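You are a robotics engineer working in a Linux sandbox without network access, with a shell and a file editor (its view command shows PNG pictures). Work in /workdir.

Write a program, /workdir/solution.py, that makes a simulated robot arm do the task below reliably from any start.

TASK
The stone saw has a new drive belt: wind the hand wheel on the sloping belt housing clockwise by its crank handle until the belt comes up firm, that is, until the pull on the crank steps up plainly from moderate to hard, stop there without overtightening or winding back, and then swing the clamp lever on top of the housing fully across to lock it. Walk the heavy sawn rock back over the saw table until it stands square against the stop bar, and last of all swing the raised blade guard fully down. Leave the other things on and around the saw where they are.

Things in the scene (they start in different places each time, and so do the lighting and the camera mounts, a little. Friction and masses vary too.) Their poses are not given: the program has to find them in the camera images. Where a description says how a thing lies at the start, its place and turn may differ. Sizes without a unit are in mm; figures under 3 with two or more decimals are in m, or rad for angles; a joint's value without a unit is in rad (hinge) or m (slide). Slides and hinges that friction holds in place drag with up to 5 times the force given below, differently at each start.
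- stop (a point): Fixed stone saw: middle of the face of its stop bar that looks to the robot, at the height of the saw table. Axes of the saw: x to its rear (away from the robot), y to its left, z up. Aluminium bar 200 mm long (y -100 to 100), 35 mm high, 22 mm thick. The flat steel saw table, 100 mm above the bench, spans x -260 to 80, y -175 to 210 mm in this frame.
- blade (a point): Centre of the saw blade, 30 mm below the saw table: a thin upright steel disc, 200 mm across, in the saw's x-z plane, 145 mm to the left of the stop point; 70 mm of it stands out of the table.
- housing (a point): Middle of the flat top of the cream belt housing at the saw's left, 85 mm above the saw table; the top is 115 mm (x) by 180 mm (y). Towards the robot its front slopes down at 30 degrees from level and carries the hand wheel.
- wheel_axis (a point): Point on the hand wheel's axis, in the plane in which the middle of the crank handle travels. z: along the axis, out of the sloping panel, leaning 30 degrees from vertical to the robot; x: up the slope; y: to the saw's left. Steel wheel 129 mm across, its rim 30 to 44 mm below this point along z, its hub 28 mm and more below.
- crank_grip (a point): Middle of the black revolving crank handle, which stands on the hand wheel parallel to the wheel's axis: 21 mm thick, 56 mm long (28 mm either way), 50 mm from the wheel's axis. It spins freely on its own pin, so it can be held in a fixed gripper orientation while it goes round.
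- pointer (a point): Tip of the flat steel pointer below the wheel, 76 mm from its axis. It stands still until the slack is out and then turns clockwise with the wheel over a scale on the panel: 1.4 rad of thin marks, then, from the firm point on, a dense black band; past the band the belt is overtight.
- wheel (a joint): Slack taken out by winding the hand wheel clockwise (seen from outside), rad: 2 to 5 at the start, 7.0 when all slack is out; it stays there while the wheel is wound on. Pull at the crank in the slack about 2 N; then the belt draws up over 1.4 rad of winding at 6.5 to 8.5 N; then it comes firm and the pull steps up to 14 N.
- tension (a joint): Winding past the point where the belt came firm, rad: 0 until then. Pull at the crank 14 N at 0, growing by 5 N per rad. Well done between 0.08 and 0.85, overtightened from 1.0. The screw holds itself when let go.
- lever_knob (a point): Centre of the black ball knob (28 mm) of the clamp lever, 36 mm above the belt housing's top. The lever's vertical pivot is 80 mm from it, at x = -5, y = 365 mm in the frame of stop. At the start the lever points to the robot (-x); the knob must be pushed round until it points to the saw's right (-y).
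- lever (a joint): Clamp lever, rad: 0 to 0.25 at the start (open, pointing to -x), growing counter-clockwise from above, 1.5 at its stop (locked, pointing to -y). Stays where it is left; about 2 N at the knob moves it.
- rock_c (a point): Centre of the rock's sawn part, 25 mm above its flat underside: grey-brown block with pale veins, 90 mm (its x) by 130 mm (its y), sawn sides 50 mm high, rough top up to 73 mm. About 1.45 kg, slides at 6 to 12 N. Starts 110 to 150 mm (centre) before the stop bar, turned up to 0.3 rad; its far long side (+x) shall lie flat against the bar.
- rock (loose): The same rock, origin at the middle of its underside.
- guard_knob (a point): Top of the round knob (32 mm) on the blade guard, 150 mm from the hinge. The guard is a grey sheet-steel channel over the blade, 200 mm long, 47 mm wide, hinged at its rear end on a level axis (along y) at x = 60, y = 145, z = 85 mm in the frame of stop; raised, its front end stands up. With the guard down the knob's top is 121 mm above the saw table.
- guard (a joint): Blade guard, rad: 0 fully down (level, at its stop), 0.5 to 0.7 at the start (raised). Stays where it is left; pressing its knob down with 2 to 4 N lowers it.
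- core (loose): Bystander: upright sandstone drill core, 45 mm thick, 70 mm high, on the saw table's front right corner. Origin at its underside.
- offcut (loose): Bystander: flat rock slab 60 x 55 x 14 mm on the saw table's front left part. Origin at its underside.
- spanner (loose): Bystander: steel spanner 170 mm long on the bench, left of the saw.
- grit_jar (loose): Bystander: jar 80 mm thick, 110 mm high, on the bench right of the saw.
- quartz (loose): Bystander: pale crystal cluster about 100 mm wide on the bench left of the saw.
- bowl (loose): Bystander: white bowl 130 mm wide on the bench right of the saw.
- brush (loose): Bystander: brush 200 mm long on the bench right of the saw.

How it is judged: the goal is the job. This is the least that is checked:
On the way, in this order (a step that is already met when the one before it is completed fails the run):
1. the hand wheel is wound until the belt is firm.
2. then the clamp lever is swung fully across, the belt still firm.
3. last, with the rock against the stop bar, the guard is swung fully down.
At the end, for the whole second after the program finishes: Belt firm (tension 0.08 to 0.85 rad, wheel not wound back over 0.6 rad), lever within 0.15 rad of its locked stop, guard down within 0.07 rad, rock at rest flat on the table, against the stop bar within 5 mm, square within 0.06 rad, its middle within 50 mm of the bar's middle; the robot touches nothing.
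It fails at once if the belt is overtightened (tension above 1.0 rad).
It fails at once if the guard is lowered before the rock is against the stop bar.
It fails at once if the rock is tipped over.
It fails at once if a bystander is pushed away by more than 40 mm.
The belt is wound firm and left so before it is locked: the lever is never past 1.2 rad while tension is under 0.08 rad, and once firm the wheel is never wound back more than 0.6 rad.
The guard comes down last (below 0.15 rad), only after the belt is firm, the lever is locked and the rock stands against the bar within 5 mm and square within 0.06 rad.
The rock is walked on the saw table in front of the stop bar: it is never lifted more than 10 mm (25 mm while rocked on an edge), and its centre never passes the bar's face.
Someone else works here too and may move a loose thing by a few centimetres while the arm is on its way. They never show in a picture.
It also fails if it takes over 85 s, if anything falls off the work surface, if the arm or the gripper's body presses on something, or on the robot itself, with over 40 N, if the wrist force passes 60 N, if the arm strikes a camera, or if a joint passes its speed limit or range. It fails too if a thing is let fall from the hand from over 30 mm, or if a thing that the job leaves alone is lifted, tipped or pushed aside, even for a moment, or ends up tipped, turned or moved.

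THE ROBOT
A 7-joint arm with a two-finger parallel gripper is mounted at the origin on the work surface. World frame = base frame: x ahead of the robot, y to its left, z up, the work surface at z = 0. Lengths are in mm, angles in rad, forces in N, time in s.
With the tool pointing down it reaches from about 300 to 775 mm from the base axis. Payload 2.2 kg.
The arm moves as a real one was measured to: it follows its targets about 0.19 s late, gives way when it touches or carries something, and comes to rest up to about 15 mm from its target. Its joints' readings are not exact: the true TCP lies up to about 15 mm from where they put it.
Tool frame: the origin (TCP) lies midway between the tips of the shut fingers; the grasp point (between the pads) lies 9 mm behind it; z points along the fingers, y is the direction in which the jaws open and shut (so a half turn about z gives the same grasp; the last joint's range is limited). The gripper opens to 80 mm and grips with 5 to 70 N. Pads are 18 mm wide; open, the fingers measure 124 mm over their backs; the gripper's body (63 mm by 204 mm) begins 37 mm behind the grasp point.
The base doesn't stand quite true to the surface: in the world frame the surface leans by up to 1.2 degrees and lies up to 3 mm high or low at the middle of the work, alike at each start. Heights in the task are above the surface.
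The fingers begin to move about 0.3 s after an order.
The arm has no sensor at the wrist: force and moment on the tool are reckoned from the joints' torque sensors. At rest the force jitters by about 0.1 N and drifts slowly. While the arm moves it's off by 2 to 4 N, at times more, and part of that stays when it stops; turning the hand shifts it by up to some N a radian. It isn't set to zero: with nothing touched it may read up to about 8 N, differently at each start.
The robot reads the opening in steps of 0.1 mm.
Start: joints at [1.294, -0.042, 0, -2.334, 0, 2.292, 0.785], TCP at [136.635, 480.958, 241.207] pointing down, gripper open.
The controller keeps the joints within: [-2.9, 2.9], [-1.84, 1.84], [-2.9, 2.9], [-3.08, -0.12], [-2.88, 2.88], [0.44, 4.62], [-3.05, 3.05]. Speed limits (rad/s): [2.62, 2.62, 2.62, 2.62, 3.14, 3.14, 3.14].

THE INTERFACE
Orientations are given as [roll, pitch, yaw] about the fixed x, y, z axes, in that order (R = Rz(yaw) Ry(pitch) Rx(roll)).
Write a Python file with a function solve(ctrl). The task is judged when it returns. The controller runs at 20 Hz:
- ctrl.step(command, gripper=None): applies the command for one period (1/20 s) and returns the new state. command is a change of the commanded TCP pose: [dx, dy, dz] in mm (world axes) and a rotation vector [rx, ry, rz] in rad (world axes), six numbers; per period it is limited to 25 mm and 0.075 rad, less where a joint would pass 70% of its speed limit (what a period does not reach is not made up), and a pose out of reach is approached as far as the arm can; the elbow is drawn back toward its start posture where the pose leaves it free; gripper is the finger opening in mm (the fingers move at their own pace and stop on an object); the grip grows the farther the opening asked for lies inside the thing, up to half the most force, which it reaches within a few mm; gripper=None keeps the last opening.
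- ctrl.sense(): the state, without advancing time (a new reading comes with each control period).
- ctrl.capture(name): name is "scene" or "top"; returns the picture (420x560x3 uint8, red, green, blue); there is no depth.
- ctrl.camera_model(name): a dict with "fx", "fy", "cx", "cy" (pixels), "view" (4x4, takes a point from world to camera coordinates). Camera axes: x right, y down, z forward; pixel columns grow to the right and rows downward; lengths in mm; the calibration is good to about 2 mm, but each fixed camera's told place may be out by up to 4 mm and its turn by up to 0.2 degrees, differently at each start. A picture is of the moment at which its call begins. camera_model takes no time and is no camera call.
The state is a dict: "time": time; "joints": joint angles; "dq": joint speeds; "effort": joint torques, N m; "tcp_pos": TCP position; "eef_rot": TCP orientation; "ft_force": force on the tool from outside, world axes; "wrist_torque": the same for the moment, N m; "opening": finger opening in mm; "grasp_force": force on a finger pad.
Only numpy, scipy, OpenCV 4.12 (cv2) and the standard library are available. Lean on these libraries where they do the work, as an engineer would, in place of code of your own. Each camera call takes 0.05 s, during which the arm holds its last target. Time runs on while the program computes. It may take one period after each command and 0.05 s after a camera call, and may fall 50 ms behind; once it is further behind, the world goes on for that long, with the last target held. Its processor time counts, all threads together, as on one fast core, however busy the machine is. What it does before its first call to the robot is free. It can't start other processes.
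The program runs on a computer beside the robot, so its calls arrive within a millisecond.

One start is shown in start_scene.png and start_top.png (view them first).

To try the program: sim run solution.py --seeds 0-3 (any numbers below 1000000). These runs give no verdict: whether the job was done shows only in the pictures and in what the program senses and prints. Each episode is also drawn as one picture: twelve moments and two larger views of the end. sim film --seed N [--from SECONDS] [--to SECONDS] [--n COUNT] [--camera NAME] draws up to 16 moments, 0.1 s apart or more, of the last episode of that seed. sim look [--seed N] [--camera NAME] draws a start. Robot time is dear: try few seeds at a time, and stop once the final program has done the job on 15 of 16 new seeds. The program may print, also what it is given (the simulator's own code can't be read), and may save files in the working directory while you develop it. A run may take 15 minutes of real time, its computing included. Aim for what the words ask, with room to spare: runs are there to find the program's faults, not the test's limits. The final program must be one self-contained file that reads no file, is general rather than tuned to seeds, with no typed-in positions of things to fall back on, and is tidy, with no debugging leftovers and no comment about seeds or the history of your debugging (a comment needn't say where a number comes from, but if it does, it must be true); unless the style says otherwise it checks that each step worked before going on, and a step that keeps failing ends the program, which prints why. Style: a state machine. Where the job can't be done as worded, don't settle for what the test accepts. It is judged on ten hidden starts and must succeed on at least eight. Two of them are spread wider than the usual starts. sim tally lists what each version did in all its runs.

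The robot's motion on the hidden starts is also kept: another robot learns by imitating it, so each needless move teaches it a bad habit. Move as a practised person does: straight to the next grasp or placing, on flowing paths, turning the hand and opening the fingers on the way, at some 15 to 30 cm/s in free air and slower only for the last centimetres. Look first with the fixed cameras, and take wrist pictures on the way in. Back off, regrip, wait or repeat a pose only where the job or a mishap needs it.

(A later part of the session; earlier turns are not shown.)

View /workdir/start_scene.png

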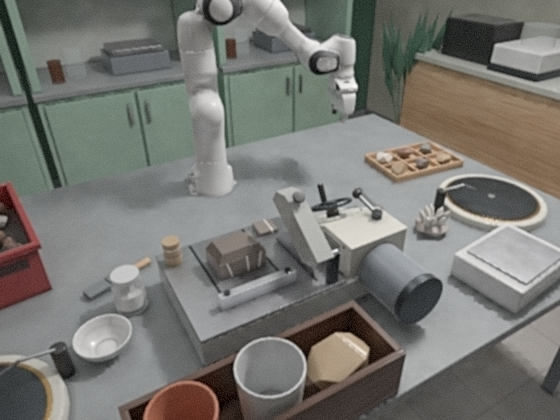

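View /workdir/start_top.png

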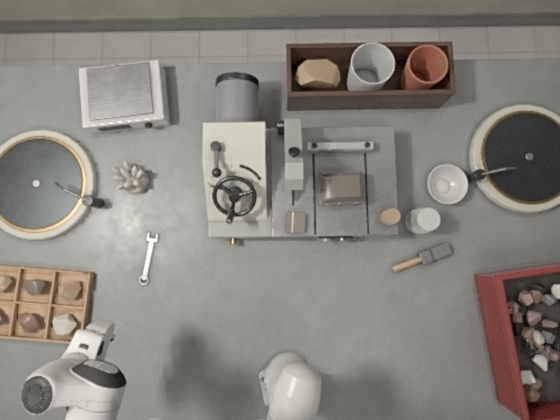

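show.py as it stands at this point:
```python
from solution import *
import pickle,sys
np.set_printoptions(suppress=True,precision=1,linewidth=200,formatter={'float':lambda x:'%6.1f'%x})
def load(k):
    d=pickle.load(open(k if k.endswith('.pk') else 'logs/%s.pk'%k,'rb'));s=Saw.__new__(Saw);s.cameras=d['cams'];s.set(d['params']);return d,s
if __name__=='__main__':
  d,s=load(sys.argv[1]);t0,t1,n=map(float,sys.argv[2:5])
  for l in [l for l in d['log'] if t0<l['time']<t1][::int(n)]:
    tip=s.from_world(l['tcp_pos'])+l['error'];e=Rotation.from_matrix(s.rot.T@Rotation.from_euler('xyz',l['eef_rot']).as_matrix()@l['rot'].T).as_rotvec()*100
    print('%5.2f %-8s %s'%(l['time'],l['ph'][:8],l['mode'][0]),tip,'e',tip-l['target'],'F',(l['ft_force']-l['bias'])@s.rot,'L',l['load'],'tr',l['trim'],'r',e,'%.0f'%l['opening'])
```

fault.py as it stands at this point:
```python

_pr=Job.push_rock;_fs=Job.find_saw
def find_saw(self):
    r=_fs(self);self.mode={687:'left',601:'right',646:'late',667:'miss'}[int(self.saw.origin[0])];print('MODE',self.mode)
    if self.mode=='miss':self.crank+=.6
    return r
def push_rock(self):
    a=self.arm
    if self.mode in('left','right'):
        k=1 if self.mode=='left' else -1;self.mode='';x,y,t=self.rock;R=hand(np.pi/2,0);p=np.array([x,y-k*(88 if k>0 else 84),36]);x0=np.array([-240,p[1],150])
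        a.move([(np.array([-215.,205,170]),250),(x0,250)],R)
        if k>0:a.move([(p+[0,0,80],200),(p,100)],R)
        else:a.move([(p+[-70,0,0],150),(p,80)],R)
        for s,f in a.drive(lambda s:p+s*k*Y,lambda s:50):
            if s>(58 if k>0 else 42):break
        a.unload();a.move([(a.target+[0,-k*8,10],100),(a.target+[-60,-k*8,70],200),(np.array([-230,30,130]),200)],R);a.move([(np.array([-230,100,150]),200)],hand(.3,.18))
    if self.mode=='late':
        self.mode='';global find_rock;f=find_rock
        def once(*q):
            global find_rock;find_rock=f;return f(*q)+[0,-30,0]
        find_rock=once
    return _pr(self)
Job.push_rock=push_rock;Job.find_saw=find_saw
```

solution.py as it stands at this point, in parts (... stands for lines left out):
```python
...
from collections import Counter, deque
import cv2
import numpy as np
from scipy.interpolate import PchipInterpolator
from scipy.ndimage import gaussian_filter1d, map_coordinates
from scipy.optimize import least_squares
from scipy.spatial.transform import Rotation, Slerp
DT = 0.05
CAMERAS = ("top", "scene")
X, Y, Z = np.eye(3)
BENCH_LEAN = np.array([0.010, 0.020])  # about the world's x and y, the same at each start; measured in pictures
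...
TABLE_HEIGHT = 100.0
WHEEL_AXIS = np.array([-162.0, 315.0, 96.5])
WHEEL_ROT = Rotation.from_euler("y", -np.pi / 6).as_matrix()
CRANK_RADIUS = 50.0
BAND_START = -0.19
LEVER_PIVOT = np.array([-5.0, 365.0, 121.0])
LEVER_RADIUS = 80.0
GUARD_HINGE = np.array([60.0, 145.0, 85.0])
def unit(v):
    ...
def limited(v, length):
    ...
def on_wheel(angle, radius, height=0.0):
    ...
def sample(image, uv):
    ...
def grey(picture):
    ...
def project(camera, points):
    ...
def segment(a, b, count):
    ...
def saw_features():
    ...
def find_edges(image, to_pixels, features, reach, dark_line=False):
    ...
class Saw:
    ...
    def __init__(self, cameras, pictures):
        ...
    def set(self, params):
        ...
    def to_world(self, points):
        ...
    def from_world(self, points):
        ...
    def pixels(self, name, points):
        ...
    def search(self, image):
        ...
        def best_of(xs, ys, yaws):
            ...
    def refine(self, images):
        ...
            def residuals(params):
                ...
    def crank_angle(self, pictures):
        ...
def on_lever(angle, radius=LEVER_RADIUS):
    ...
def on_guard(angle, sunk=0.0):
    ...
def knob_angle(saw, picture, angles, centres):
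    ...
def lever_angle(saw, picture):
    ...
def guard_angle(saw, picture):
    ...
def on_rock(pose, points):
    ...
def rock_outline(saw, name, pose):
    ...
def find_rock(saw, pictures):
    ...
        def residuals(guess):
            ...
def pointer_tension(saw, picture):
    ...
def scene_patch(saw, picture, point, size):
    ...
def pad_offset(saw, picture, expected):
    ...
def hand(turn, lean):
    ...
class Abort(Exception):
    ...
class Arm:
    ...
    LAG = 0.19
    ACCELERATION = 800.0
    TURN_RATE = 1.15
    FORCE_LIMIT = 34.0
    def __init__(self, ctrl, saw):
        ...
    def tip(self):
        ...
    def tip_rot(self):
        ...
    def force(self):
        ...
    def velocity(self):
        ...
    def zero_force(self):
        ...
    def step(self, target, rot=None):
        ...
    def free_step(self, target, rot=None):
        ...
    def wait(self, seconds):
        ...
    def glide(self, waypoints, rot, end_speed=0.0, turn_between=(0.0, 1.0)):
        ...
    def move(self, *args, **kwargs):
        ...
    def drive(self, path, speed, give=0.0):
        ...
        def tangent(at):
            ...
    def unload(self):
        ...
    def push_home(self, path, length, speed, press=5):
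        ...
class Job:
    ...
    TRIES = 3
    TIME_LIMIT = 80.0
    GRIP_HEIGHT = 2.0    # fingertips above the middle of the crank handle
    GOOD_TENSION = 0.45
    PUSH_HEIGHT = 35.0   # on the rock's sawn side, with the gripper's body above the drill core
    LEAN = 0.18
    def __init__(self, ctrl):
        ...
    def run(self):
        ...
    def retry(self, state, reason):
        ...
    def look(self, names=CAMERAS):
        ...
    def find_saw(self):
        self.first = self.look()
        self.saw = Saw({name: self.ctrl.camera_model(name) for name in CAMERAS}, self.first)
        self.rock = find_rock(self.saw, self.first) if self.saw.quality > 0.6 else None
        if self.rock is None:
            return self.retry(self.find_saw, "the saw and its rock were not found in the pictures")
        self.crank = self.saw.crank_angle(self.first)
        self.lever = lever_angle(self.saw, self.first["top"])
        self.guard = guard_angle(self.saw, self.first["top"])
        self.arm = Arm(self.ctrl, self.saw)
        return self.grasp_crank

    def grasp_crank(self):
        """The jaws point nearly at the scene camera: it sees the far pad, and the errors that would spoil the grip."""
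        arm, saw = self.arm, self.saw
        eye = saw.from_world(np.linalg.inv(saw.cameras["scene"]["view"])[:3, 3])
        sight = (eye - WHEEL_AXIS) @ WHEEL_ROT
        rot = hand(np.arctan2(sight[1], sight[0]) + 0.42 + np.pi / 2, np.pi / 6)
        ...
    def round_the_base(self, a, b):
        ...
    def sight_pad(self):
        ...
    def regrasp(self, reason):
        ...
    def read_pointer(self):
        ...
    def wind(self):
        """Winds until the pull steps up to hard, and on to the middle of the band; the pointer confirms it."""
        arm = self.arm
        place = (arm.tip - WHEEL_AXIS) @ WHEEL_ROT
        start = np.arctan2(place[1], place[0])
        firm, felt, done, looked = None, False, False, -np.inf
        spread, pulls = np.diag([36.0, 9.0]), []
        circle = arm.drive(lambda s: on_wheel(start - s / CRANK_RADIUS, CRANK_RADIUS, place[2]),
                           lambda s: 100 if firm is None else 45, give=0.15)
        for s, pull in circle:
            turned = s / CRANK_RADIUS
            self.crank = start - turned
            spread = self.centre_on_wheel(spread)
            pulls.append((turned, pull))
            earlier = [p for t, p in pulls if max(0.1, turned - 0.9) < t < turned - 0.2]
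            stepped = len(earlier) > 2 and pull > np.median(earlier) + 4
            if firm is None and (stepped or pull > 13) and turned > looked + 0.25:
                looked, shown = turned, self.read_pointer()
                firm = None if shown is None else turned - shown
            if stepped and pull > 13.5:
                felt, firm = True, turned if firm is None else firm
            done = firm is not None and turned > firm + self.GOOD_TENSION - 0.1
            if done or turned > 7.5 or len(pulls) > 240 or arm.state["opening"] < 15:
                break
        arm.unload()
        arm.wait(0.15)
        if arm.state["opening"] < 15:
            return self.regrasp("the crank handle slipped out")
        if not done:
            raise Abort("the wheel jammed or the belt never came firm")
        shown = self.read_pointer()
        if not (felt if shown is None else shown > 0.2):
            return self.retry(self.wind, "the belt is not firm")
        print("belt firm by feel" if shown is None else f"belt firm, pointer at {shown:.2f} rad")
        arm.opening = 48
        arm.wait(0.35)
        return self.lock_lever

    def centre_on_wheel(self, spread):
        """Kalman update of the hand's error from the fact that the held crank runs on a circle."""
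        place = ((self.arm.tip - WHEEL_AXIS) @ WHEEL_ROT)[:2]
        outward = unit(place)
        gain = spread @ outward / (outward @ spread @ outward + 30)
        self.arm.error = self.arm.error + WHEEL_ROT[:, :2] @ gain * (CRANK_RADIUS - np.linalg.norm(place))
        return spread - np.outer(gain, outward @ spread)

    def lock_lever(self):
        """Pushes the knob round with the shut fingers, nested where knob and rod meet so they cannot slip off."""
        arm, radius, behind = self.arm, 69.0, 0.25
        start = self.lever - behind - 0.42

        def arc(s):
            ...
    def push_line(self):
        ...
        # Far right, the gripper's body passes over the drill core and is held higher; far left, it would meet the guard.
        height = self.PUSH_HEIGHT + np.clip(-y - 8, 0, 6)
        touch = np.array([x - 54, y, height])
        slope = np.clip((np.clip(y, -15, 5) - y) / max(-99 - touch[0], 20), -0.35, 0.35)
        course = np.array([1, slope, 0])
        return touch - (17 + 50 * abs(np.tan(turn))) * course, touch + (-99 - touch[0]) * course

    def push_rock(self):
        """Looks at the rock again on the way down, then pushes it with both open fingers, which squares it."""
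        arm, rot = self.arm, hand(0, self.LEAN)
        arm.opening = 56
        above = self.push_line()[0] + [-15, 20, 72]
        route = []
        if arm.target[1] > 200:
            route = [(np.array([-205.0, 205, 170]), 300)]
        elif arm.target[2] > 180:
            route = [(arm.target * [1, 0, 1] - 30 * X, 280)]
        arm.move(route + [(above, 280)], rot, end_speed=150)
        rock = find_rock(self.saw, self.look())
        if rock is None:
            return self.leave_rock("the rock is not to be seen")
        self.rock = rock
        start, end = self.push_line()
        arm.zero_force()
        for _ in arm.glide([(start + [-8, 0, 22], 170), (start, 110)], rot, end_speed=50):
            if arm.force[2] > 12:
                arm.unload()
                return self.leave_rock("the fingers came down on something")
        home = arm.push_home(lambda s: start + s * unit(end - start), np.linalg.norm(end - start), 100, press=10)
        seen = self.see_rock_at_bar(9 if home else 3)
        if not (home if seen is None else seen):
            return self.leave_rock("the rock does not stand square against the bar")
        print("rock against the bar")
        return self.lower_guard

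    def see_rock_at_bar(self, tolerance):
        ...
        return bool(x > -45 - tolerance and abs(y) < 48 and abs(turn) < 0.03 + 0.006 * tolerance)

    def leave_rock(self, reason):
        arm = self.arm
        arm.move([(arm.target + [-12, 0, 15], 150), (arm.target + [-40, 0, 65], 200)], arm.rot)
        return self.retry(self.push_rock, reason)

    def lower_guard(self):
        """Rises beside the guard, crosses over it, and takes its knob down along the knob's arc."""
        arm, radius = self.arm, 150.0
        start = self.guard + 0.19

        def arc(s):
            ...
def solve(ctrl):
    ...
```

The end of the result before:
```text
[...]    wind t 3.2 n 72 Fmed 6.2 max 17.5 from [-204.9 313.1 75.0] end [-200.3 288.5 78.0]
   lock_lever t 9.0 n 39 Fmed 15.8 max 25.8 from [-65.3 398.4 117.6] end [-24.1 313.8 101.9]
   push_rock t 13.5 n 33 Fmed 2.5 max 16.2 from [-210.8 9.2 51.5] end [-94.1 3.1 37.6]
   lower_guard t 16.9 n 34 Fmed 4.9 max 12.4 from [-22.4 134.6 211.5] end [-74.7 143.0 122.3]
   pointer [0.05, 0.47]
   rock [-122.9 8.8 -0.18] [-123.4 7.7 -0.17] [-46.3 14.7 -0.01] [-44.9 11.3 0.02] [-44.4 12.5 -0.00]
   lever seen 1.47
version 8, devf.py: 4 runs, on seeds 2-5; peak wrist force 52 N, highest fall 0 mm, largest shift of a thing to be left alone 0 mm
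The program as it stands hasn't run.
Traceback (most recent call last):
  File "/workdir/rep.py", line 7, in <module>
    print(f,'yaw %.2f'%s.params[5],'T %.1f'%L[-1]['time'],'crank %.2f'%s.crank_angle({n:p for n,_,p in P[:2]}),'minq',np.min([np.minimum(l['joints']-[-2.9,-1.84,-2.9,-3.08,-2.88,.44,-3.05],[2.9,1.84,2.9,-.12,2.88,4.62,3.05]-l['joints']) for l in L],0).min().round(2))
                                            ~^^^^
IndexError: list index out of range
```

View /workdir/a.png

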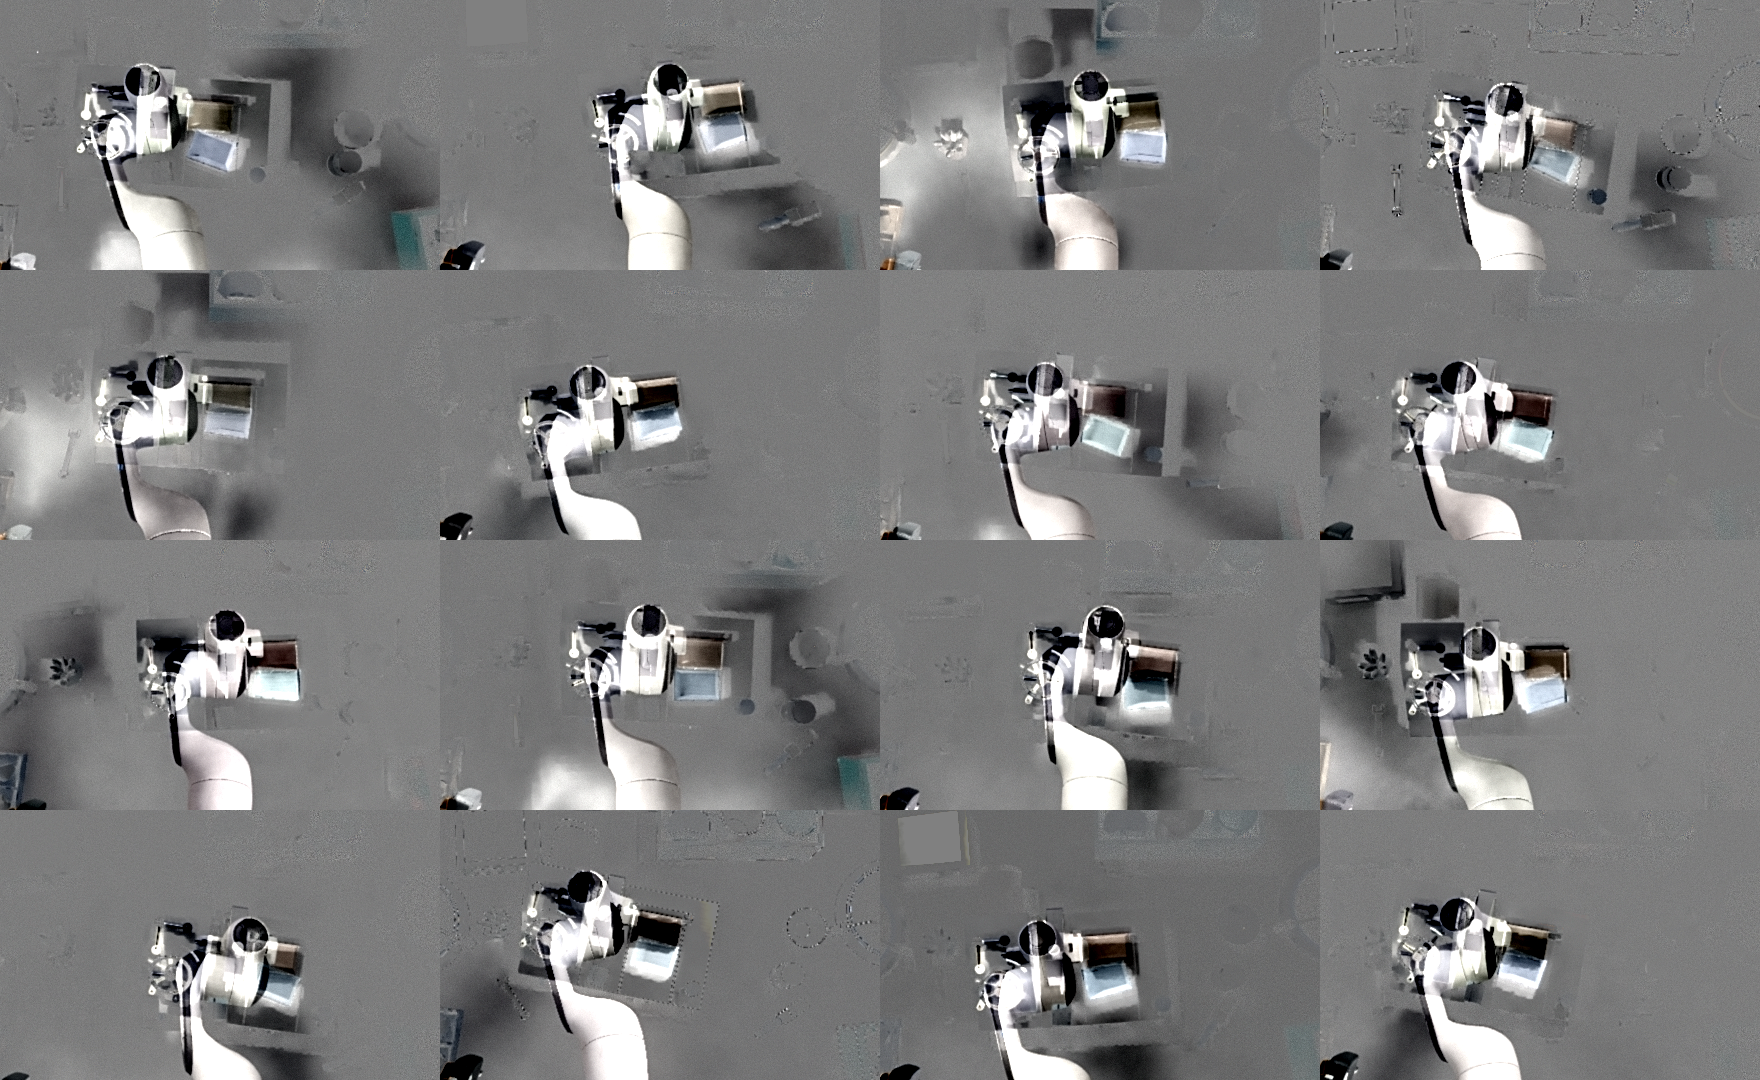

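```bash
cd /workdir; rm logs/688_177.pk logs/668_142.pk; cat > clr.py <<'E'
from show import *
import glob,os
def box(lo,hi,n):
    g=np.stack(np.meshgrid(*[np.linspace(a,b,k) for a,b,k in zip(lo,hi,n)]),-1).reshape(-1,3);return g
body=np.vstack([box((-31,-102,-120),(31,102,-46),(5,21,6)),box((-50,-70,-220),(50,70,-120),(5,7,5))])
def dbox(p,lo,hi):return np.linalg.norm(np.maximum(np.maximum(np.array(lo)-p,p-np.array(hi)),0),axis=1).min()
for f in sorted(glob.glob('logs/*.pk'),key=os.path.getmtime)[-int(sys.argv[1]):]:
    d,s=load(f);m={}
    g0=guard_angle(s,d['pics'][0][2])
    for l in d['log']:
        R=s.rot.T@Rotation.from_euler('xyz',l['eef_rot']).as_matrix();t=s.from_world(l['tcp_pos'])+l['error'];B=body@R.T+t;w=l['opening']/2
        Fg=np.vstack([[(x,k*(w+y*(8+z*.33)),-z) for x in(-10,0,10) for y in(0,.5,1) for z in(0,10,20,30,45)] for k in(-1,1)])@R.T+t;A=np.vstack([B,Fg]);r={}
        if not(l['ph']=='lower_guard' and (l['mode']=='drive' or 'gd' in m)):
            r['guard']=min(dbox((A-GUARD_HINGE)@Rotation.from_euler('y',g).as_matrix(),(-200,-24,-45),(20,24,17)) for g in(g0-.03,g0+.05))
        else:m['gd']=(0,0)
        r['core']=dbox(A,(-250,-170,0),(-195,-118,70))
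        r['housing']=dbox(A,(-44,225,0),(71,405,85));W=(A-WHEEL_AXIS)@WHEEL_ROT
        r['wheel']=np.hypot(np.maximum(np.hypot(W[:,0],W[:,1])-65,0),np.maximum(W[:,2]+28,0)).min()
        if l['ph'] in('grasp_crank','wind'):r['knob']=min(np.linalg.norm(A-on_lever(a),axis=1).min()-14 for a in(0,.25))
        else:
            h=(on_wheel(-2.57,50)-WHEEL_AXIS)@WHEEL_ROT
            if l['opening']<40 or l['ph']!='lock_lever':
              if t[2]>90:r['handle']=np.hypot(np.maximum(np.linalg.norm(W[:,:2]-h[:2],axis=1)-10.5,0),np.maximum(W[:,2]-30,0)).min()
        for k,v in r.items():
            if k not in m or v<m[k][0]:m[k]=(v,l['ph'][:6]+'@%.1f'%l['time'])
    print(f[5:-3],*['%s %.0f %s |'%(k,*v) for k,v in m.items() if k!='gd'])
E
python3 clr.py 12
python3 - <<'E'
s=open('fault.py').read()
s=s.replace("{687:'left',601:'right',646:'late',667:'miss'}[int(self.saw.origin[0])]","{69:'left',60:'right',65:'late',67:'miss'}[round(self.saw.origin[0]/10)]")
i=s.index("        k=1 if");j=s.index("    if self.mode=='late'")
s=s[:i]+'''        k=1 if self.mode=='left' else -1;self.mode='';x,y,t=self.rock;R=hand(0,.18);a.opening=0
        if k>0:
            p=np.array([x,y-90,38]);a.move([(np.array([-215.,205,170]),250),(np.array([-220,0,130]),250),(p+[0,0,60],200),(p,100)],R)
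            for s,f in a.drive(lambda s:p+s*Y,lambda s:50):
                if s>60:break
            a.unload();a.move([(a.target+[0,-8,10],100),(a.target+[-30,-8,70],200),(np.array([-230,30,130]),200)],R)
        else:
            self.mode='';global find_rock;f0=find_rock
            p=np.array([x,y,67]);a.move([(np.array([-215.,205,170]),250),(np.array([-220,0,130]),250)],R)
            def off(*q):
                global find_rock;find_rock=f0;return f0(*q)+[0,-45,0]
            find_rock=off
'''+s[j:].replace("global find_rock;f=find_rock","f=find_rock")
s=s.replace("def push_rock(self):\n","def push_rock(self):\n    global find_rock\n").replace("self.mode='';global find_rock;f0","f0")
open('fault.py','w').write(s)
E
cat solution.py fault.py tail.py > devf.py; sim run devf.py --seeds 2-4 | grep -v drawn; python3 rep.py 4; python3 clr.py 4; sim tally | tail -2
```

View /workdir/a.png

```text
608_20 guard 8 push_r@11.3 | core 16 push_r@13.2 | housing 13 lock_l@10.1 | wheel 17 lock_l@9.4 | knob 12 wind@4.8 | handle 46 lock_l@7.7 |
601_71 guard 11 push_r@12.0 | core 18 push_r@14.4 | housing 13 lock_l@10.8 | wheel 17 lock_l@10.1 | knob 13 wind@5.2 | handle 36 lock_l@8.2 |
591_24 guard 11 push_r@12.0 | core 16 push_r@14.5 | housing 16 lock_l@10.6 | wheel 18 lock_l@10.0 | knob 17 wind@5.0 | handle 35 lock_l@8.0 |
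661_186 guard 8 push_r@12.3 | core 14 push_r@14.6 | housing 14 lock_l@11.2 | wheel 17 lock_l@10.6 | knob 11 wind@5.7 | handle 41 lock_l@8.7 |
656_132 guard 8 push_r@12.8 | core 15 push_r@15.2 | housing 14 lock_l@11.7 | wheel 18 lock_l@11.0 | knob 12 wind@6.2 | handle 39 lock_l@9.2 |
638_176 guard 7 push_r@11.8 | core 19 push_r@14.2 | housing 13 lock_l@10.7 | wheel 17 lock_l@10.0 | knob 13 wind@5.1 | handle 35 lock_l@8.2 |
618_56 guard 15 push_r@11.0 | core 8 push_r@12.9 | housing 15 lock_l@9.9 | wheel 17 lock_l@9.2 | knob 13 wind@4.5 | handle 41 lock_l@7.5 |
565_242 guard 9 push_r@11.8 | core 24 push_r@14.0 | housing 14 lock_l@10.7 | wheel 17 lock_l@10.0 | knob 13 wind@5.1 | handle 36 lock_l@8.0 |
634_18 guard 17 push_r@11.5 | core 14 push_r@13.7 | housing 14 lock_l@10.2 | wheel 18 lock_l@9.6 | knob 13 wind@4.6 | handle 36 lock_l@7.7 |
577_40 guard 14 lower_@15.0 | core 19 push_r@13.2 | housing 13 lock_l@9.7 | wheel 16 lock_l@9.0 | knob 13 wind@4.2 | handle 38 lock_l@7.1 |
586_11 guard 14 lower_@15.8 | core 21 push_r@14.2 | housing 14 lock_l@10.5 | wheel 18 lock_l@9.9 | knob 14 wind@5.0 | handle 35 lock_l@8.0 |
646_28 guard 9 push_r@11.4 | core 12 push_r@13.9 | housing 15 lock_l@10.2 | wheel 18 lock_l@9.5 | knob 13 wind@4.5 | handle 39 lock_l@7.7 |
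seed 2: ran (21.55 s, 0.15 s of it while the program computed)
  peaks (forces smoothed over 0.04 s; joint_speed as a share of its limit): {'wrist_N': 21.2, 'joint_speed': 0.4}
  printed:
    MODE right
    belt firm, pointer at 0.45 rad
    lever locked
    rock against the bar
    guard down
    log 601_110 yaw -0.16 q 0.87 err [-3.8 -5.8 -1.9]
seed 3: ran (26.42 s, 0.17 s of it while the program computed)
  peaks (forces smoothed over 0.04 s; joint_speed as a share of its limit): {'wrist_N': 24.78, 'joint_speed': 0.62}
  printed:
    MODE left
    belt firm, pointer at 0.45 rad
    lever locked
    rock against the bar
    guard down
    log 688_177 yaw 0.15 q 0.89 err [-9.  -5.1 -2.5]
seed 4: ran (28.47 s, 0.12 s of it while the program computed)
  peaks (forces smoothed over 0.04 s; joint_speed as a share of its limit): {'wrist_N': 32.8, 'joint_speed': 0.48}
  printed:
    MODE miss
    the crank handle was missed; trying again
    belt firm, pointer at 0.48 rad
    the lever did not come to its stop; trying again
    lever locked
    rock against the bar
    guard down
    log 668_142 yaw 0.1 q 0.89 err [-7.9 -9.4 -7.7]
3 run
logs/646_28.pk yaw -0.09 T 19.2 crank 1.72 minq 0.3
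  pad err [-5.2 -7.8 -3.0] final [-10.0 -7.0 -3.0] grip e [-0.93 -0.56 1.1] pad pics 1 free Fmax 4.8
   wind t 3.6 n 58 Fmed 6.5 max 16.8 from [-169.6 363.3 95.5] end [-200.5 289.5 77.4]
   lock_lever t 8.7 n 36 Fmed 8.0 max 16.2 from [-65.6 398.8 117.0] end [-27.3 307.9 102.2]
   push_rock t 13.1 n 41 Fmed 4.2 max 21.9 from [-240.5 -21.3 58.6] end [-97.2 -16.0 43.6]
   lower_guard t 16.9 n 33 Fmed 5.0 max 11.9 from [-18.4 139.1 214.5] end [-73.6 144.9 122.9]
   pointer [0.06, 0.47]
   rock [-148.3 -1.7 -0.28] [-148.4 -2.1 -0.28] [-46.5 17.7 -0.01] [-46.0 17.5 -0.01] [-45.3 19.1 -0.01]
   lever seen 1.56
logs/601_110.pk yaw -0.16 T 20.1 crank 2.40 minq 0.26
  pad err [-3.6 -7.3 0.25] final [-4.3 -5.8 0.25] grip e [-1.9 -1.2 0.79] pad pics 1 free Fmax 3.1
   wind t 3.4 n 65 Fmed 7.0 max 17.9 from [-195.0 347.5 80.7] end [-200.5 288.8 77.8]
   lock_lever t 8.9 n 35 Fmed 12.9 max 22.4 from [-71.0 392.9 117.8] end [-24.9 311.6 100.4]
   push_rock t 14.1 n 38 Fmed 4.2 max 25.5 from [-217.2 -34.6 58.9] end [-96.4 -19.0 44.5]
   lower_guard t 17.7 n 35 Fmed 5.0 max 12.2 from [-13.0 139.4 217.6] end [-74.3 145.0 122.7]
   pointer [0.04, 0.45]
   rock [-125.0 4.6 -0.27] [-125.2 5.1 -0.27] [-40.9 31.6 -0.07] [-44.8 28.6 -0.01] [-44.5 29.3 -0.02]
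   lever seen 1.52
logs/688_177.pk yaw 0.15 T 25.0 crank 3.23 minq 0.27
  pad err [-6.0 -7.5 2.4] final [-9.0 -5.1 2.4] grip e [-0.34 0.20 -2.6] pad pics 1 free Fmax 7.0
   wind t 3.7 n 71 Fmed 6.5 max 17.9 from [-203.5 310.5 71.8] end [-196.8 287.7 76.7]
   lock_lever t 9.4 n 35 Fmed 11.6 max 24.0 from [-74.6 401.0 116.4] end [-27.6 311.1 97.6]
   push_rock t 14.6 n 78 Fmed 10.3 max 23.4 from [-150.9 -86.9 53.7] end [-100.3 9.4 30.0]
   lower_guard t 22.6 n 35 Fmed 5.6 max 12.4 from [-15.6 148.2 217.4] end [-76.9 153.1 122.7]
   pointer [0.1, 0.45]
   rock [-145.0 -3.5 0.21] [-129.2 57.7 0.25] [-37.8 24.1 -0.07] [-44.8 13.3 -0.01] [-44.6 16.1 -0.01]
   lever seen 1.50
logs/668_142.pk yaw 0.10 T 27.1 crank 2.64 minq 0.21
  pad err [-5.2 -7.5 -2.8] final [-10.7 -9.4 -2.8] grip e [0.36 -0.17 -0.90] pad pics 4 free Fmax 6.4
   wind t 8.2 n 65 Fmed 7.0 max 17.7 from [-198.1 339.2 76.7] end [-199.3 288.6 77.2]
   lock_lever t 13.6 n 66 Fmed 1.8 max 69.4 from [-69.0 396.5 117.4] end [-28.7 297.7 105.1]
   push_rock t 21.0 n 39 Fmed 2.8 max 18.5 from [-233.1 6.9 50.3] end [-98.0 3.2 37.7]
   lower_guard t 24.7 n 34 Fmed 5.3 max 13.1 from [-18.9 140.5 213.8] end [-73.5 145.3 122.0]
   pointer [0.04, 0.48]
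   rock [-143.3 1.1 -0.21] [-143.0 0.72 -0.21] [-44.9 8.4 0.01] [-45.4 10.2 0.01] [-45.4 9.5 0.01]
   lever seen 1.52
646_28 guard 9 push_r@11.4 | core 12 push_r@13.9 | housing 15 lock_l@10.2 | wheel 18 lock_l@9.5 | knob 13 wind@4.5 | handle 39 lock_l@7.7 |
601_110 guard 14 push_r@11.7 | core 12 push_r@14.3 | housing 13 lock_l@10.4 | wheel 16 lock_l@9.8 | knob 13 wind@4.8 | handle 35 lock_l@7.9 |
688_177 guard 0 push_r@19.7 | core 25 push_r@14.5 | housing 10 lock_l@11.0 | wheel 11 lock_l@10.3 | knob 11 wind@5.5 | handle 58 lock_l@8.5 |
668_142 guard 8 push_r@19.4 | core 19 push_r@21.8 | housing 15 lock_l@15.1 | wheel 13 lock_l@17.7 | knob 12 wind@9.6 | handle 43 lock_l@12.7 |
version 9, devf.py: 3 runs, on seeds 2-4; peak wrist force 33 N, highest fall 0 mm, largest shift of a thing to be left alone 0 mm
The program as it stands hasn't run.
```

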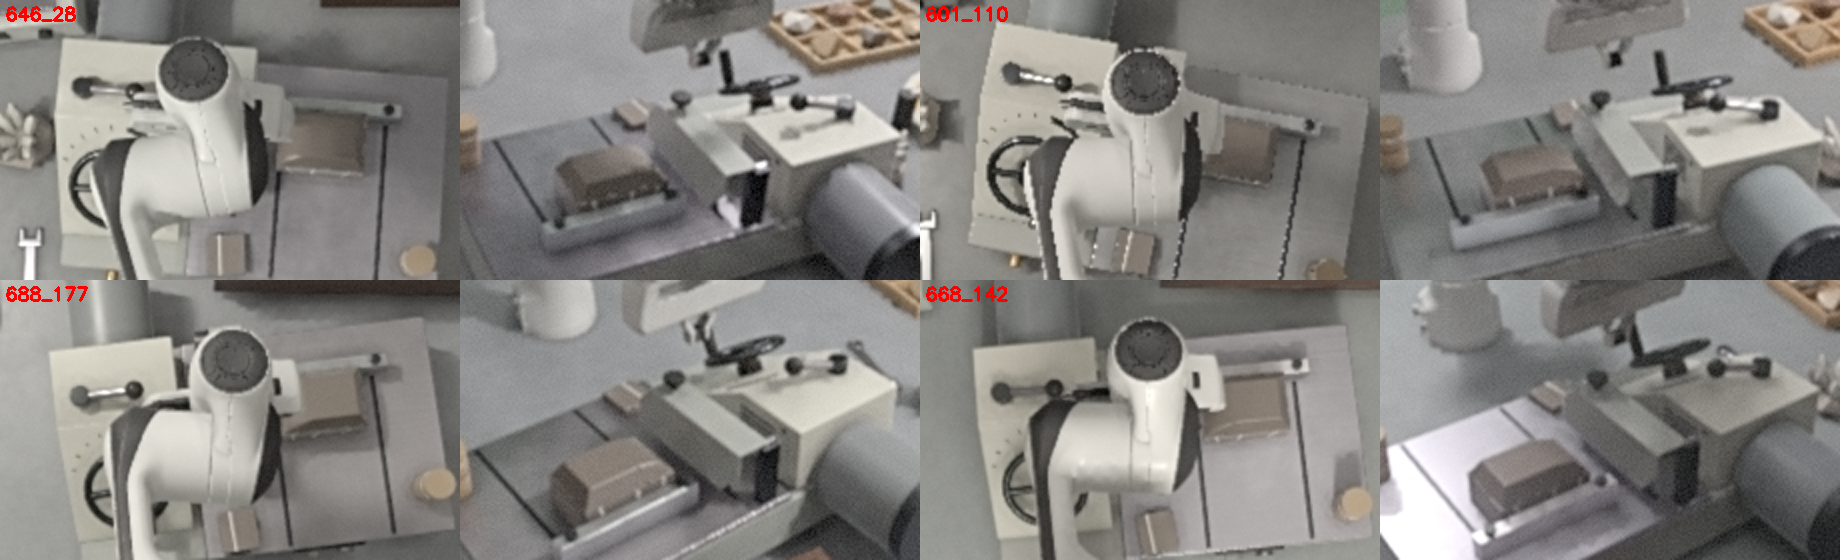

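```bash
cd /workdir; python3 show.py 668_142 14.2 15.7 1; python3 show.py 638_176 10.6 12.6 2; python3 show.py 688_177 18.5 21 3; python3 - <<'E'
from show import *
import glob,os
for f in sorted(glob.glob('logs/*.pk'),key=os.path.getmtime)[-15:]:
    d,s=load(f);L=[l for l in d['log'] if l['ph']=='lock_lever' and l['mode']=='drive'][:42]
    print(f[5:-3],' '.join('%d'%np.linalg.norm(l['ft_force']-l['bias']) for l in L[8:]))
    print('    v',' '.join('%d'%(np.linalg.norm(a['tcp_pos']-b['tcp_pos'])*2) for a,b in zip(L[8:],L[7:])))
E
```

```text
14.22 lock_lev d [ -65.6  360.7   97.5] e [   7.0    9.9   -5.5] F [  -1.8   10.5   -3.2] L [   5.9  -28.3    0.0] tr [   1.8    2.9   -1.7] r [  -0.5    1.1    0.2] 0
14.28 lock_lev d [ -65.5  359.6   97.2] e [   7.5    5.9   -5.8] F [  -2.7   11.9   -1.3] L [   6.1  -36.8    0.0] tr [   1.8    2.9   -1.7] r [  -0.3    1.3    0.4] 0
14.32 lock_lev d [ -64.8  357.7   97.8] e [   8.2    4.3   -5.2] F [  -4.9   11.2   -0.2] L [   7.1  -42.0    0.0] tr [   1.8    2.9   -1.7] r [  -0.1    1.2    0.6] 0
14.38 lock_lev d [ -64.6  354.4   98.1] e [   7.9    3.9   -4.9] F [  -2.1   11.9   -1.5] L [   9.4  -44.1    0.0] tr [   1.8    2.9   -1.7] r [  -0.0    1.2    0.7] 0
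14.43 lock_lev d [ -63.7  350.2   98.2] e [   7.1    5.8   -4.8] F [  -0.2   11.6   -2.3] L [  13.2  -42.2    0.0] tr [   1.8    2.9   -1.7] r [   0.1    1.2    0.8] 0
14.47 lock_lev d [ -62.2  345.4   98.4] e [   5.8    8.7   -4.6] F [   0.9   13.0   -3.8] L [  17.0  -37.8    0.0] tr [   1.8    2.9   -1.7] r [   0.2    1.0    0.9] 0
14.53 lock_lev d [ -60.3  340.4   98.8] e [   3.3   11.7   -4.2] F [   1.2   13.2   -2.8] L [  20.0  -32.2    0.0] tr [   1.8    2.9   -1.7] r [   0.3    0.8    1.0] 0
14.57 lock_lev d [ -58.4  335.5   99.3] e [   0.2   13.9   -3.7] F [  -1.8   10.9   -1.0] L [  21.8  -27.0    0.0] tr [   1.8    2.9   -1.7] r [   0.3    0.6    1.0] 0
14.62 lock_lev d [ -55.8  330.9  100.2] e [  -2.3   15.0   -2.8] F [  -2.4   12.3   -3.7] L [  23.2  -22.9    0.0] tr [   1.8    2.9   -1.7] r [   0.3    0.4    1.0] 0
14.68 lock_lev d [ -52.9  327.1  100.5] e [  -4.3   15.6   -2.5] F [  -8.4   16.2   -4.4] L [  24.4  -19.8    0.0] tr [   1.8    2.9   -1.7] r [   0.4    0.2    0.9] 0
14.72 lock_lev d [ -49.8  324.0  100.5] e [  -5.6   15.7   -2.5] F [  -7.3    5.3   -2.1] L [  25.3  -17.5    0.0] tr [   1.8    2.9   -1.7] r [   0.5    0.2    0.9] 0
14.78 lock_lev d [ -46.8  321.3  100.8] e [  -6.0   15.4   -2.2] F [  -9.5    7.2   -0.1] L [  26.4  -16.0    0.0] tr [   1.8    2.9   -1.7] r [   0.4    0.3    1.0] 0
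14.82 lock_lev d [ -43.9  319.1  101.0] e [  -6.2   14.8   -2.0] F [ -10.6    8.6   -0.6] L [  27.4  -14.8    0.0] tr [   1.8    2.9   -1.7] r [   0.3    0.6    1.0] 0
14.88 lock_lev d [ -40.9  317.3  101.0] e [  -5.7   14.4   -2.0] F [ -12.2    8.2    0.2] L [  28.2  -13.8    0.0] tr [   1.8    2.9   -1.7] r [   0.2    0.9    1.0] 0
14.93 lock_lev d [ -37.7  315.6  101.0] e [  -5.0   13.8   -2.0] F [ -11.9    6.4    1.0] L [  28.6  -12.5    0.0] tr [   1.8    2.9   -1.7] r [   0.0    1.1    1.0] 0
14.97 lock_lev d [ -34.0  313.6  101.7] e [  -4.8   13.3   -1.3] F [ -17.2    7.4    4.5] L [  27.7  -10.4    0.0] tr [   1.8    2.9   -1.7] r [  -0.0    1.2    0.8] 0
15.03 lock_lev d [ -30.7  311.8  102.6] e [  -6.7   13.1   -0.4] F [ -12.2    1.7   -3.0] L [  25.0   -7.1    0.0] tr [   1.8    2.9   -1.7] r [  -0.1    1.3    0.7] 0
15.07 lock_lev d [ -28.2  309.6  102.2] e [  -8.6   12.0   -0.8] F [ -13.8    6.3    0.1] L [  23.0   -5.0    0.0] tr [   1.8    2.9   -1.7] r [  -0.2    1.7    0.5] 0
15.12 lock_lev d [ -25.9  308.9  101.6] e [  -9.1   11.9   -1.4] F [ -22.7    4.4    9.3] L [  22.3   -3.8    0.0] tr [   1.8    2.9   -1.7] r [  -0.3    2.0    0.4] 0
15.18 lock_lev d [ -26.1  308.9  102.2] e [ -10.1   12.0   -0.8] F [ -13.4    2.6   -2.3] L [  23.5   -3.8    0.0] tr [   1.8    2.9   -1.7] r [  -0.4    2.9    0.4] 0
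15.22 lock_lev d [ -23.1  308.4  104.1] e [  -2.1   10.5    1.1] F [ -54.7   13.9   40.4] L [  30.1   -7.2    0.0] tr [   1.8    2.9   -1.7] r [  -0.4    2.5    0.2] 0
15.28 lock_lev f [ -24.8  309.4  107.4] e [  -1.2    1.1    2.5] F [ -16.2    1.7   -0.8] L [  17.7   -9.7   -0.6] tr [   1.8    2.9   -1.7] r [  -0.4    3.8    0.2] 0
15.32 lock_lev f [ -24.0  308.8  108.3] e [   1.2    0.4    1.0] F [ -14.5    2.8   -1.5] L [   9.8   -5.3   -0.3] tr [   1.8    2.9   -1.7] r [  -0.5    3.9    0.1] 0
15.38 lock_lev f [ -24.3  308.6  106.6] e [   3.5    0.3   -4.7] F [ -21.3    2.3   13.9] L [   5.4   -2.9   -0.2] tr [   1.8    2.9   -1.7] r [  -0.5    4.1    0.0] 0
15.43 lock_lev f [ -25.5  309.5  107.2] e [   6.3    1.1   -9.7] F [ -11.0    0.5    2.2] L [   2.9   -1.6   -0.1] tr [   1.8    2.9   -1.7] r [  -0.6    4.1    0.2] 0
15.47 lock_lev f [ -27.1  310.1  107.4] e [   9.5    1.7  -16.1] F [  -6.9    0.3   -0.6] L [   1.6   -0.9   -0.1] tr [   1.8    2.9   -1.7] r [  -0.6    4.2    0.4] 0
15.53 lock_lev f [ -28.4  310.6  107.9] e [  14.0    2.5  -22.8] F [  -4.0   -1.1   -1.8] L [   0.9   -0.5   -0.0] tr [   1.8    2.9   -1.7] r [  -0.6    4.2    0.5] 0
15.57 lock_lev f [ -29.3  310.6  109.2] e [  20.2    3.8  -30.1] F [  -1.3   -0.7   -3.1] L [   0.5   -0.3   -0.0] tr [   1.8    2.9   -1.7] r [  -0.6    3.9    0.5] 0
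15.62 lock_lev f [ -29.9  310.6  112.0] e [  27.6    6.1  -36.3] F [   0.5   -0.1   -2.2] L [   0.3   -0.1   -0.0] tr [   1.8    2.9   -1.7] r [  -0.6    3.4    0.5] 0
15.68 lock_lev f [ -30.9  310.3  116.9] e [  34.8    8.8  -39.9] F [   0.1   -0.4   -2.3] L [   0.1   -0.1   -0.0] tr [   1.7    2.7   -1.6] r [  -0.6    2.8    0.5] 0
10.65 lock_lev d [ -26.5  312.4  100.0] e [  -6.1   14.7   -3.0] F [ -15.5    5.9    3.2] L [  20.5   -4.7    0.0] tr [   2.1    2.7   -1.7] r [   0.2    0.7    0.8] 0
10.75 lock_lev d [ -26.7  312.5  100.5] e [  -4.0   14.2   -2.5] F [ -16.6    4.2    0.1] L [  26.6   -7.1    0.0] tr [   2.1    2.7   -1.7] r [  -0.1    2.2    0.7] 0
10.85 lock_lev f [ -26.5  312.4  100.3] e [   0.7   -0.0   -1.0] F [ -19.4    4.9    3.1] L [  17.5  -12.9    1.4] tr [   2.1    2.7   -1.7] r [  -0.3    3.0    0.6] 0
10.95 lock_lev f [ -27.0  313.1  100.2] e [   4.5    0.7   -7.5] F [ -15.8    1.2    3.7] L [   5.3   -3.9    0.4] tr [   2.1    2.7   -1.7] r [  -0.4    3.4    0.7] 0
11.05 lock_lev f [ -28.2  313.6  100.8] e [  12.1    1.1  -19.1] F [  -5.4   -0.6   -1.6] L [   1.6   -1.2    0.1] tr [   2.1    2.7   -1.7] r [  -0.4    3.4    0.8] 0
11.15 lock_lev f [ -29.0  314.0  103.9] e [  24.1    3.2  -31.8] F [   0.6   -1.2   -1.8] L [   0.5   -0.4    0.0] tr [   2.1    2.7   -1.7] r [  -0.2    3.0    0.9] 0
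11.25 lock_lev f [ -31.0  315.4  113.5] e [  38.3    9.9  -39.7] F [   1.0   -1.5   -2.2] L [   0.1   -0.1    0.0] tr [   2.0    2.5   -1.6] r [   0.2    1.9    1.0] 0
11.35 push_roc f [ -37.5  316.0  129.0] e [  49.7   18.1  -33.1] F [   2.1   -1.4   -1.7] L [   0.0   -0.0    0.0] tr [   1.7    2.2   -1.4] r [   0.8    0.5    1.4] 0
11.45 push_roc f [ -49.4  313.4  146.1] e [  62.8   27.3  -19.2] F [   1.9    0.2   -0.4] L [   0.0   -0.0    0.0] tr [   1.5    1.9   -1.2] r [   0.8   -0.5    3.8] 0
11.55 push_roc f [ -67.7  305.9  158.0] e [  70.1   33.7   -9.5] F [   0.9   -1.0    0.2] L [   0.0   -0.0    0.0] tr [   1.3    1.6   -1.0] r [   0.2   -0.7    7.4] 0
11.65 push_roc f [ -91.6  293.6  163.7] e [  70.4   37.6   -5.4] F [   1.2    0.4    0.1] L [   0.0   -0.0    0.0] tr [   1.1    1.4   -0.9] r [  -0.9    0.2   11.1] 3
11.75 push_roc f [-117.9  278.5  165.9] e [  66.0   41.5   -3.9] F [   0.5   -0.2    0.2] L [   0.0   -0.0    0.0] tr [   1.0    1.2   -0.8] r [  -2.0    1.5   14.2] 11
11.85 push_roc f [-143.8  260.9  167.1] e [  57.5   47.3   -2.9] F [   0.1    0.4   -0.7] L [   0.0   -0.0    0.0] tr [   0.8    1.1   -0.7] r [  -2.8    2.5   16.7] 21
11.95 push_roc f [-166.7  239.7  167.9] e [  44.0   52.1   -1.0] F [  -0.1   -0.6   -1.3] L [   0.0   -0.0    0.0] tr [   0.7    0.9   -0.6] r [  -3.0    3.0   17.8] 31
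12.05 push_roc f [-184.7  214.0  168.2] e [  33.1   52.2    4.3] F [  -1.5   -1.0    0.4] L [   0.0   -0.0    0.0] tr [   0.6    0.8   -0.5] r [  -3.0    3.1   18.0] 41
12.15 push_roc f [-197.5  185.8  166.9] e [  25.9   49.5   10.6] F [  -0.5   -2.3    0.3] L [   0.0   -0.0    0.0] tr [   0.5    0.7   -0.4] r [  -2.8    2.9   17.5] 51
12.25 push_roc f [-207.0  157.5  162.4] e [  20.8   46.5   15.4] F [   0.5   -1.8   -0.0] L [   0.0   -0.0    0.0] tr [   0.5    0.6   -0.4] r [  -2.4    2.5   16.4] 55
12.35 push_roc f [-214.4  130.5  154.7] e [  16.5   44.5   18.1] F [  -1.0   -1.9   -0.1] L [   0.0   -0.0    0.0] tr [   0.4    0.5   -0.3] r [  -2.0    2.2   14.6] 56
12.45 push_roc f [-220.1  104.8  145.0] e [  12.8   43.6   19.4] F [  -0.5   -2.7    0.3] L [   0.0   -0.0    0.0] tr [   0.3    0.4   -0.3] r [  -1.6    2.0   12.2] 56
12.55 push_roc f [-225.5   79.8  135.2] e [   8.5   41.8   20.4] F [  -0.3   -1.2   -1.1] L [   0.0   -0.0    0.0] tr [   0.3    0.4   -0.2] r [  -1.0    1.7    8.7] 56
18.52 push_roc f [-227.7   61.0   62.5] e [ -13.3    5.5   24.4] F [   0.0   -0.7   -0.7] L [  -0.0    0.0   -0.0] tr [   1.4   -2.9    1.2] r [  -0.6    0.8    2.2] 56
18.68 push_roc d [-225.2   61.3   44.9] e [   1.1    1.1    9.9] F [  -1.0    1.0   -0.4] L [  22.1   -7.7    0.0] tr [   2.2   -3.7    0.6] r [  -0.7    1.0    2.0] 56
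18.82 push_roc d [-218.8   58.1   36.1] e [   1.6    0.0    1.1] F [  -0.5    0.6   -0.3] L [  30.2  -10.6    0.0] tr [   2.2   -3.7    0.6] r [  -0.6    1.4    1.8] 56
18.98 push_roc d [-204.0   52.4   36.9] e [  -8.7    3.1    1.9] F [  -1.1   -0.3   -0.1] L [  19.3   -6.8    0.0] tr [   2.2   -3.7    0.6] r [  -0.9    0.3    1.6] 56
19.12 push_roc d [-189.9   48.4   37.2] e [ -12.7    5.4    2.2] F [  -4.0    1.3    1.1] L [  15.5   -5.4    0.0] tr [   2.2   -3.7    0.6] r [  -1.0   -0.6    1.6] 56
19.27 push_roc d [-176.6   45.3   36.8] e [ -11.2    6.5    1.8] F [  -3.6    0.8    1.8] L [  17.8   -6.2    0.0] tr [   2.2   -3.7    0.6] r [  -0.8   -1.0    1.5] 56
19.43 push_roc d [-162.4   41.8   36.8] e [ -11.1    7.9    1.8] F [  -3.5    1.2    0.9] L [  17.9   -6.2    0.0] tr [   2.2   -3.7    0.6] r [  -0.4   -1.2    1.4] 56
19.57 push_roc d [-148.1   37.4   36.8] e [ -11.7    8.7    1.8] F [  -3.0    0.2    0.4] L [  17.1   -6.0    0.0] tr [   2.2   -3.7    0.6] r [  -0.2   -1.3    1.3] 56
19.73 push_roc d [-134.3   31.8   37.0] e [ -11.8    8.0    2.0] F [  -4.0    1.2    1.1] L [  17.3   -6.1    0.0] tr [   2.2   -3.7    0.6] r [  -0.1   -1.3    1.1] 56
19.88 push_roc d [-125.5   25.9   33.2] e [ -10.9    4.9   -1.8] F [  -7.4    0.6   -0.7] L [  21.2   -7.4    0.0] tr [   2.2   -3.7    0.6] r [  -0.2   -0.5    1.8] 56
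20.02 push_roc d [-121.1   21.1   29.7] e [  -9.5    1.1   -5.3] F [ -16.8    2.2    0.9] L [  26.6   -9.3    0.0] tr [   2.2   -3.7    0.6] r [  -0.4    0.7    3.3] 56
20.18 push_roc d [-113.4   16.6   29.6] e [  -5.6   -2.1   -5.4] F [ -10.0   -1.7   -2.1] L [  29.3  -10.3    0.0] tr [   2.2   -3.7    0.6] r [  -0.4    0.7    3.3] 56
20.32 push_roc d [-102.2   11.4   29.2] e [ -12.2   -1.0   -5.8] F [ -20.2    2.3    5.9] L [  17.2   -6.0    0.0] tr [   2.2   -3.7    0.6] r [  -0.6    0.2    3.3] 56
20.48 push_roc d [-100.9    9.7   29.5] e [  -8.1   -3.7   -5.5] F [ -15.6    0.9   -0.3] L [  25.6   -9.0    0.0] tr [   2.2   -3.7    0.6] r [   0.4    1.6    1.9] 56
20.62 push_roc d [-100.4    9.4   30.0] e [  -4.0   -5.2   -5.0] F [ -18.2    1.9    1.6] L [  34.9  -12.2    0.0] tr [   2.2   -3.7    0.6] r [   1.4    2.8    0.6] 56
20.77 push_roc d [-100.3    9.4   30.0] e [  -2.6   -5.7   -5.0] F [ -22.7    3.9    3.9] L [  41.9  -14.7    0.0] tr [   2.2   -3.7    0.6] r [   1.6    4.1    0.4] 56
20.98 lower_gu f [-100.7    9.4   29.9] e [   4.2    0.0   -7.8] F [ -12.9    2.1    3.3] L [   7.4   -1.5    0.8] tr [   2.2   -3.7    0.6] r [   1.9    5.2    0.4] 56
608_20 1 1 5 6 6 5 6 7 6 5 5 6 2 13 8 8 9 7 5 7 8 5 3 15 12 11 12 14
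    v 8 9 9 6 7 8 9 9 10 10 11 11 10 9 5 5 6 7 8 9 8 7 6 4 1 1 0 0
601_71 1 1 10 10 11 11 8 13 12 12 13 12 11 12 10 12 16 15 15 14 15 12 14 12 14 20 19 18 19 22
    v 9 10 8 2 2 3 4 6 8 9 10 11 11 11 10 8 5 4 5 6 7 7 6 4 4 3 0 0 0 0
591_24 1 1 13 14 13 14 14 15 16 15 19 16 17 16 13 16 22 19 16 17 19 19 19 18 17 18 19 19 16 22 22 22 24
    v 8 9 10 2 0 1 3 5 6 8 9 10 10 10 10 9 9 5 5 5 4 5 5 5 5 6 6 5 5 2 1 0 0
661_186 1 1 10 11 10 10 8 20 13 13 13 14 10 12 6 10 14 14 14 9 14 14 11 12 22 19 19
    v 8 10 9 3 1 2 3 6 7 9 10 10 10 10 9 9 7 7 6 7 8 7 5 5 2 1 0
656_132 1 7 11 11 11 12 11 6 12 14 15 15 13 13 17 14 14 13 13 9 13 14 13 19 23 19 19
    v 9 10 4 1 1 2 5 7 8 9 10 10 10 10 9 8 6 5 6 7 8 7 6 6 2 1 0
638_176 1 6 7 7 7 7 8 9 10 9 10 6 10 13 11 10 11 14 13 12 11 16 18 17 18
    v 10 10 5 3 3 4 5 7 8 9 10 10 10 8 6 6 7 8 7 6 5 4 0 1 0
618_56 1 1 8 6 6 5 6 6 6 7 5 9 8 8 7 4 5 5 4 7 10 12 11 10
    v 9 10 8 7 7 8 9 10 10 10 10 9 7 6 6 7 8 8 7 7 6 1 0 0
565_242 1 1 8 8 9 9 8 4 9 10 10 9 9 3 15 9 10 10 11 8 9 9 8 7 19 17 15
    v 8 9 6 3 3 5 7 8 9 10 10 11 11 10 9 6 6 6 7 8 8 7 6 5 3 1 0
634_18 1 1 10 10 10 10 12 11 11 11 10 9 10 8 10 12 13 13 13 14 13 13 10 16 17 14 15 17 18
    v 8 9 9 5 4 5 7 7 8 10 10 11 11 10 8 6 5 5 5 7 7 6 5 5 3 1 0 0 0
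577_40 2 1 7 10 10 11 9 5 9 13 12 11 11 9 12 14 13 13 12 9 11 13 13 13 20 20 19 19
    v 8 10 7 3 2 3 5 7 9 9 10 11 11 10 9 7 5 5 6 7 7 6 5 5 3 0 0 0
586_11 1 9 12 12 12 12 13 15 13 14 15 13 16 25 17 19 18 16 16 18 19 17 16 16 15 21 19 19 21 21 22
    v 8 9 3 1 2 4 7 7 8 9 10 11 11 10 9 7 4 3 4 5 6 8 8 6 6 4 1 0 0 0 0
646_28 1 2 4 7 7 4 6 8 8 8 7 8 12 10 10 11 10 9 8 7 7 8 15 11 12 13 14 16
    v 8 9 8 6 6 6 8 9 9 10 10 10 10 8 6 6 6 7 7 7 6 6 5 1 0 0 0 0
601_110 1 1 16 10 11 10 11 11 12 13 13 12 13 12 15 15 14 15 15 15 15 15 15 17 22 19 20
    v 9 10 8 3 2 2 3 5 7 8 10 10 11 10 8 5 5 6 6 7 6 5 5 4 2 1 0
688_177 1 2 9 10 11 11 8 10 11 9 11 15 13 12 19 5 14 14 13 16 15 13 15 21 23 21 20
    v 10 11 6 1 0 2 4 8 9 10 10 10 8 9 9 9 9 6 7 8 7 7 6 5 1 1 0
668_142 1 0 6 8 9 11 12 12 12 11 13 13 11 13 18 9 11 13 14 13 19 12 15 24 13 69 0 0 1 2 0 0 1 1
    v 9 10 10 3 0 0 2 4 6 8 10 10 10 10 9 8 7 7 6 7 8 7 6 4 1 7 214 13 11 9 8 7 8 9
```

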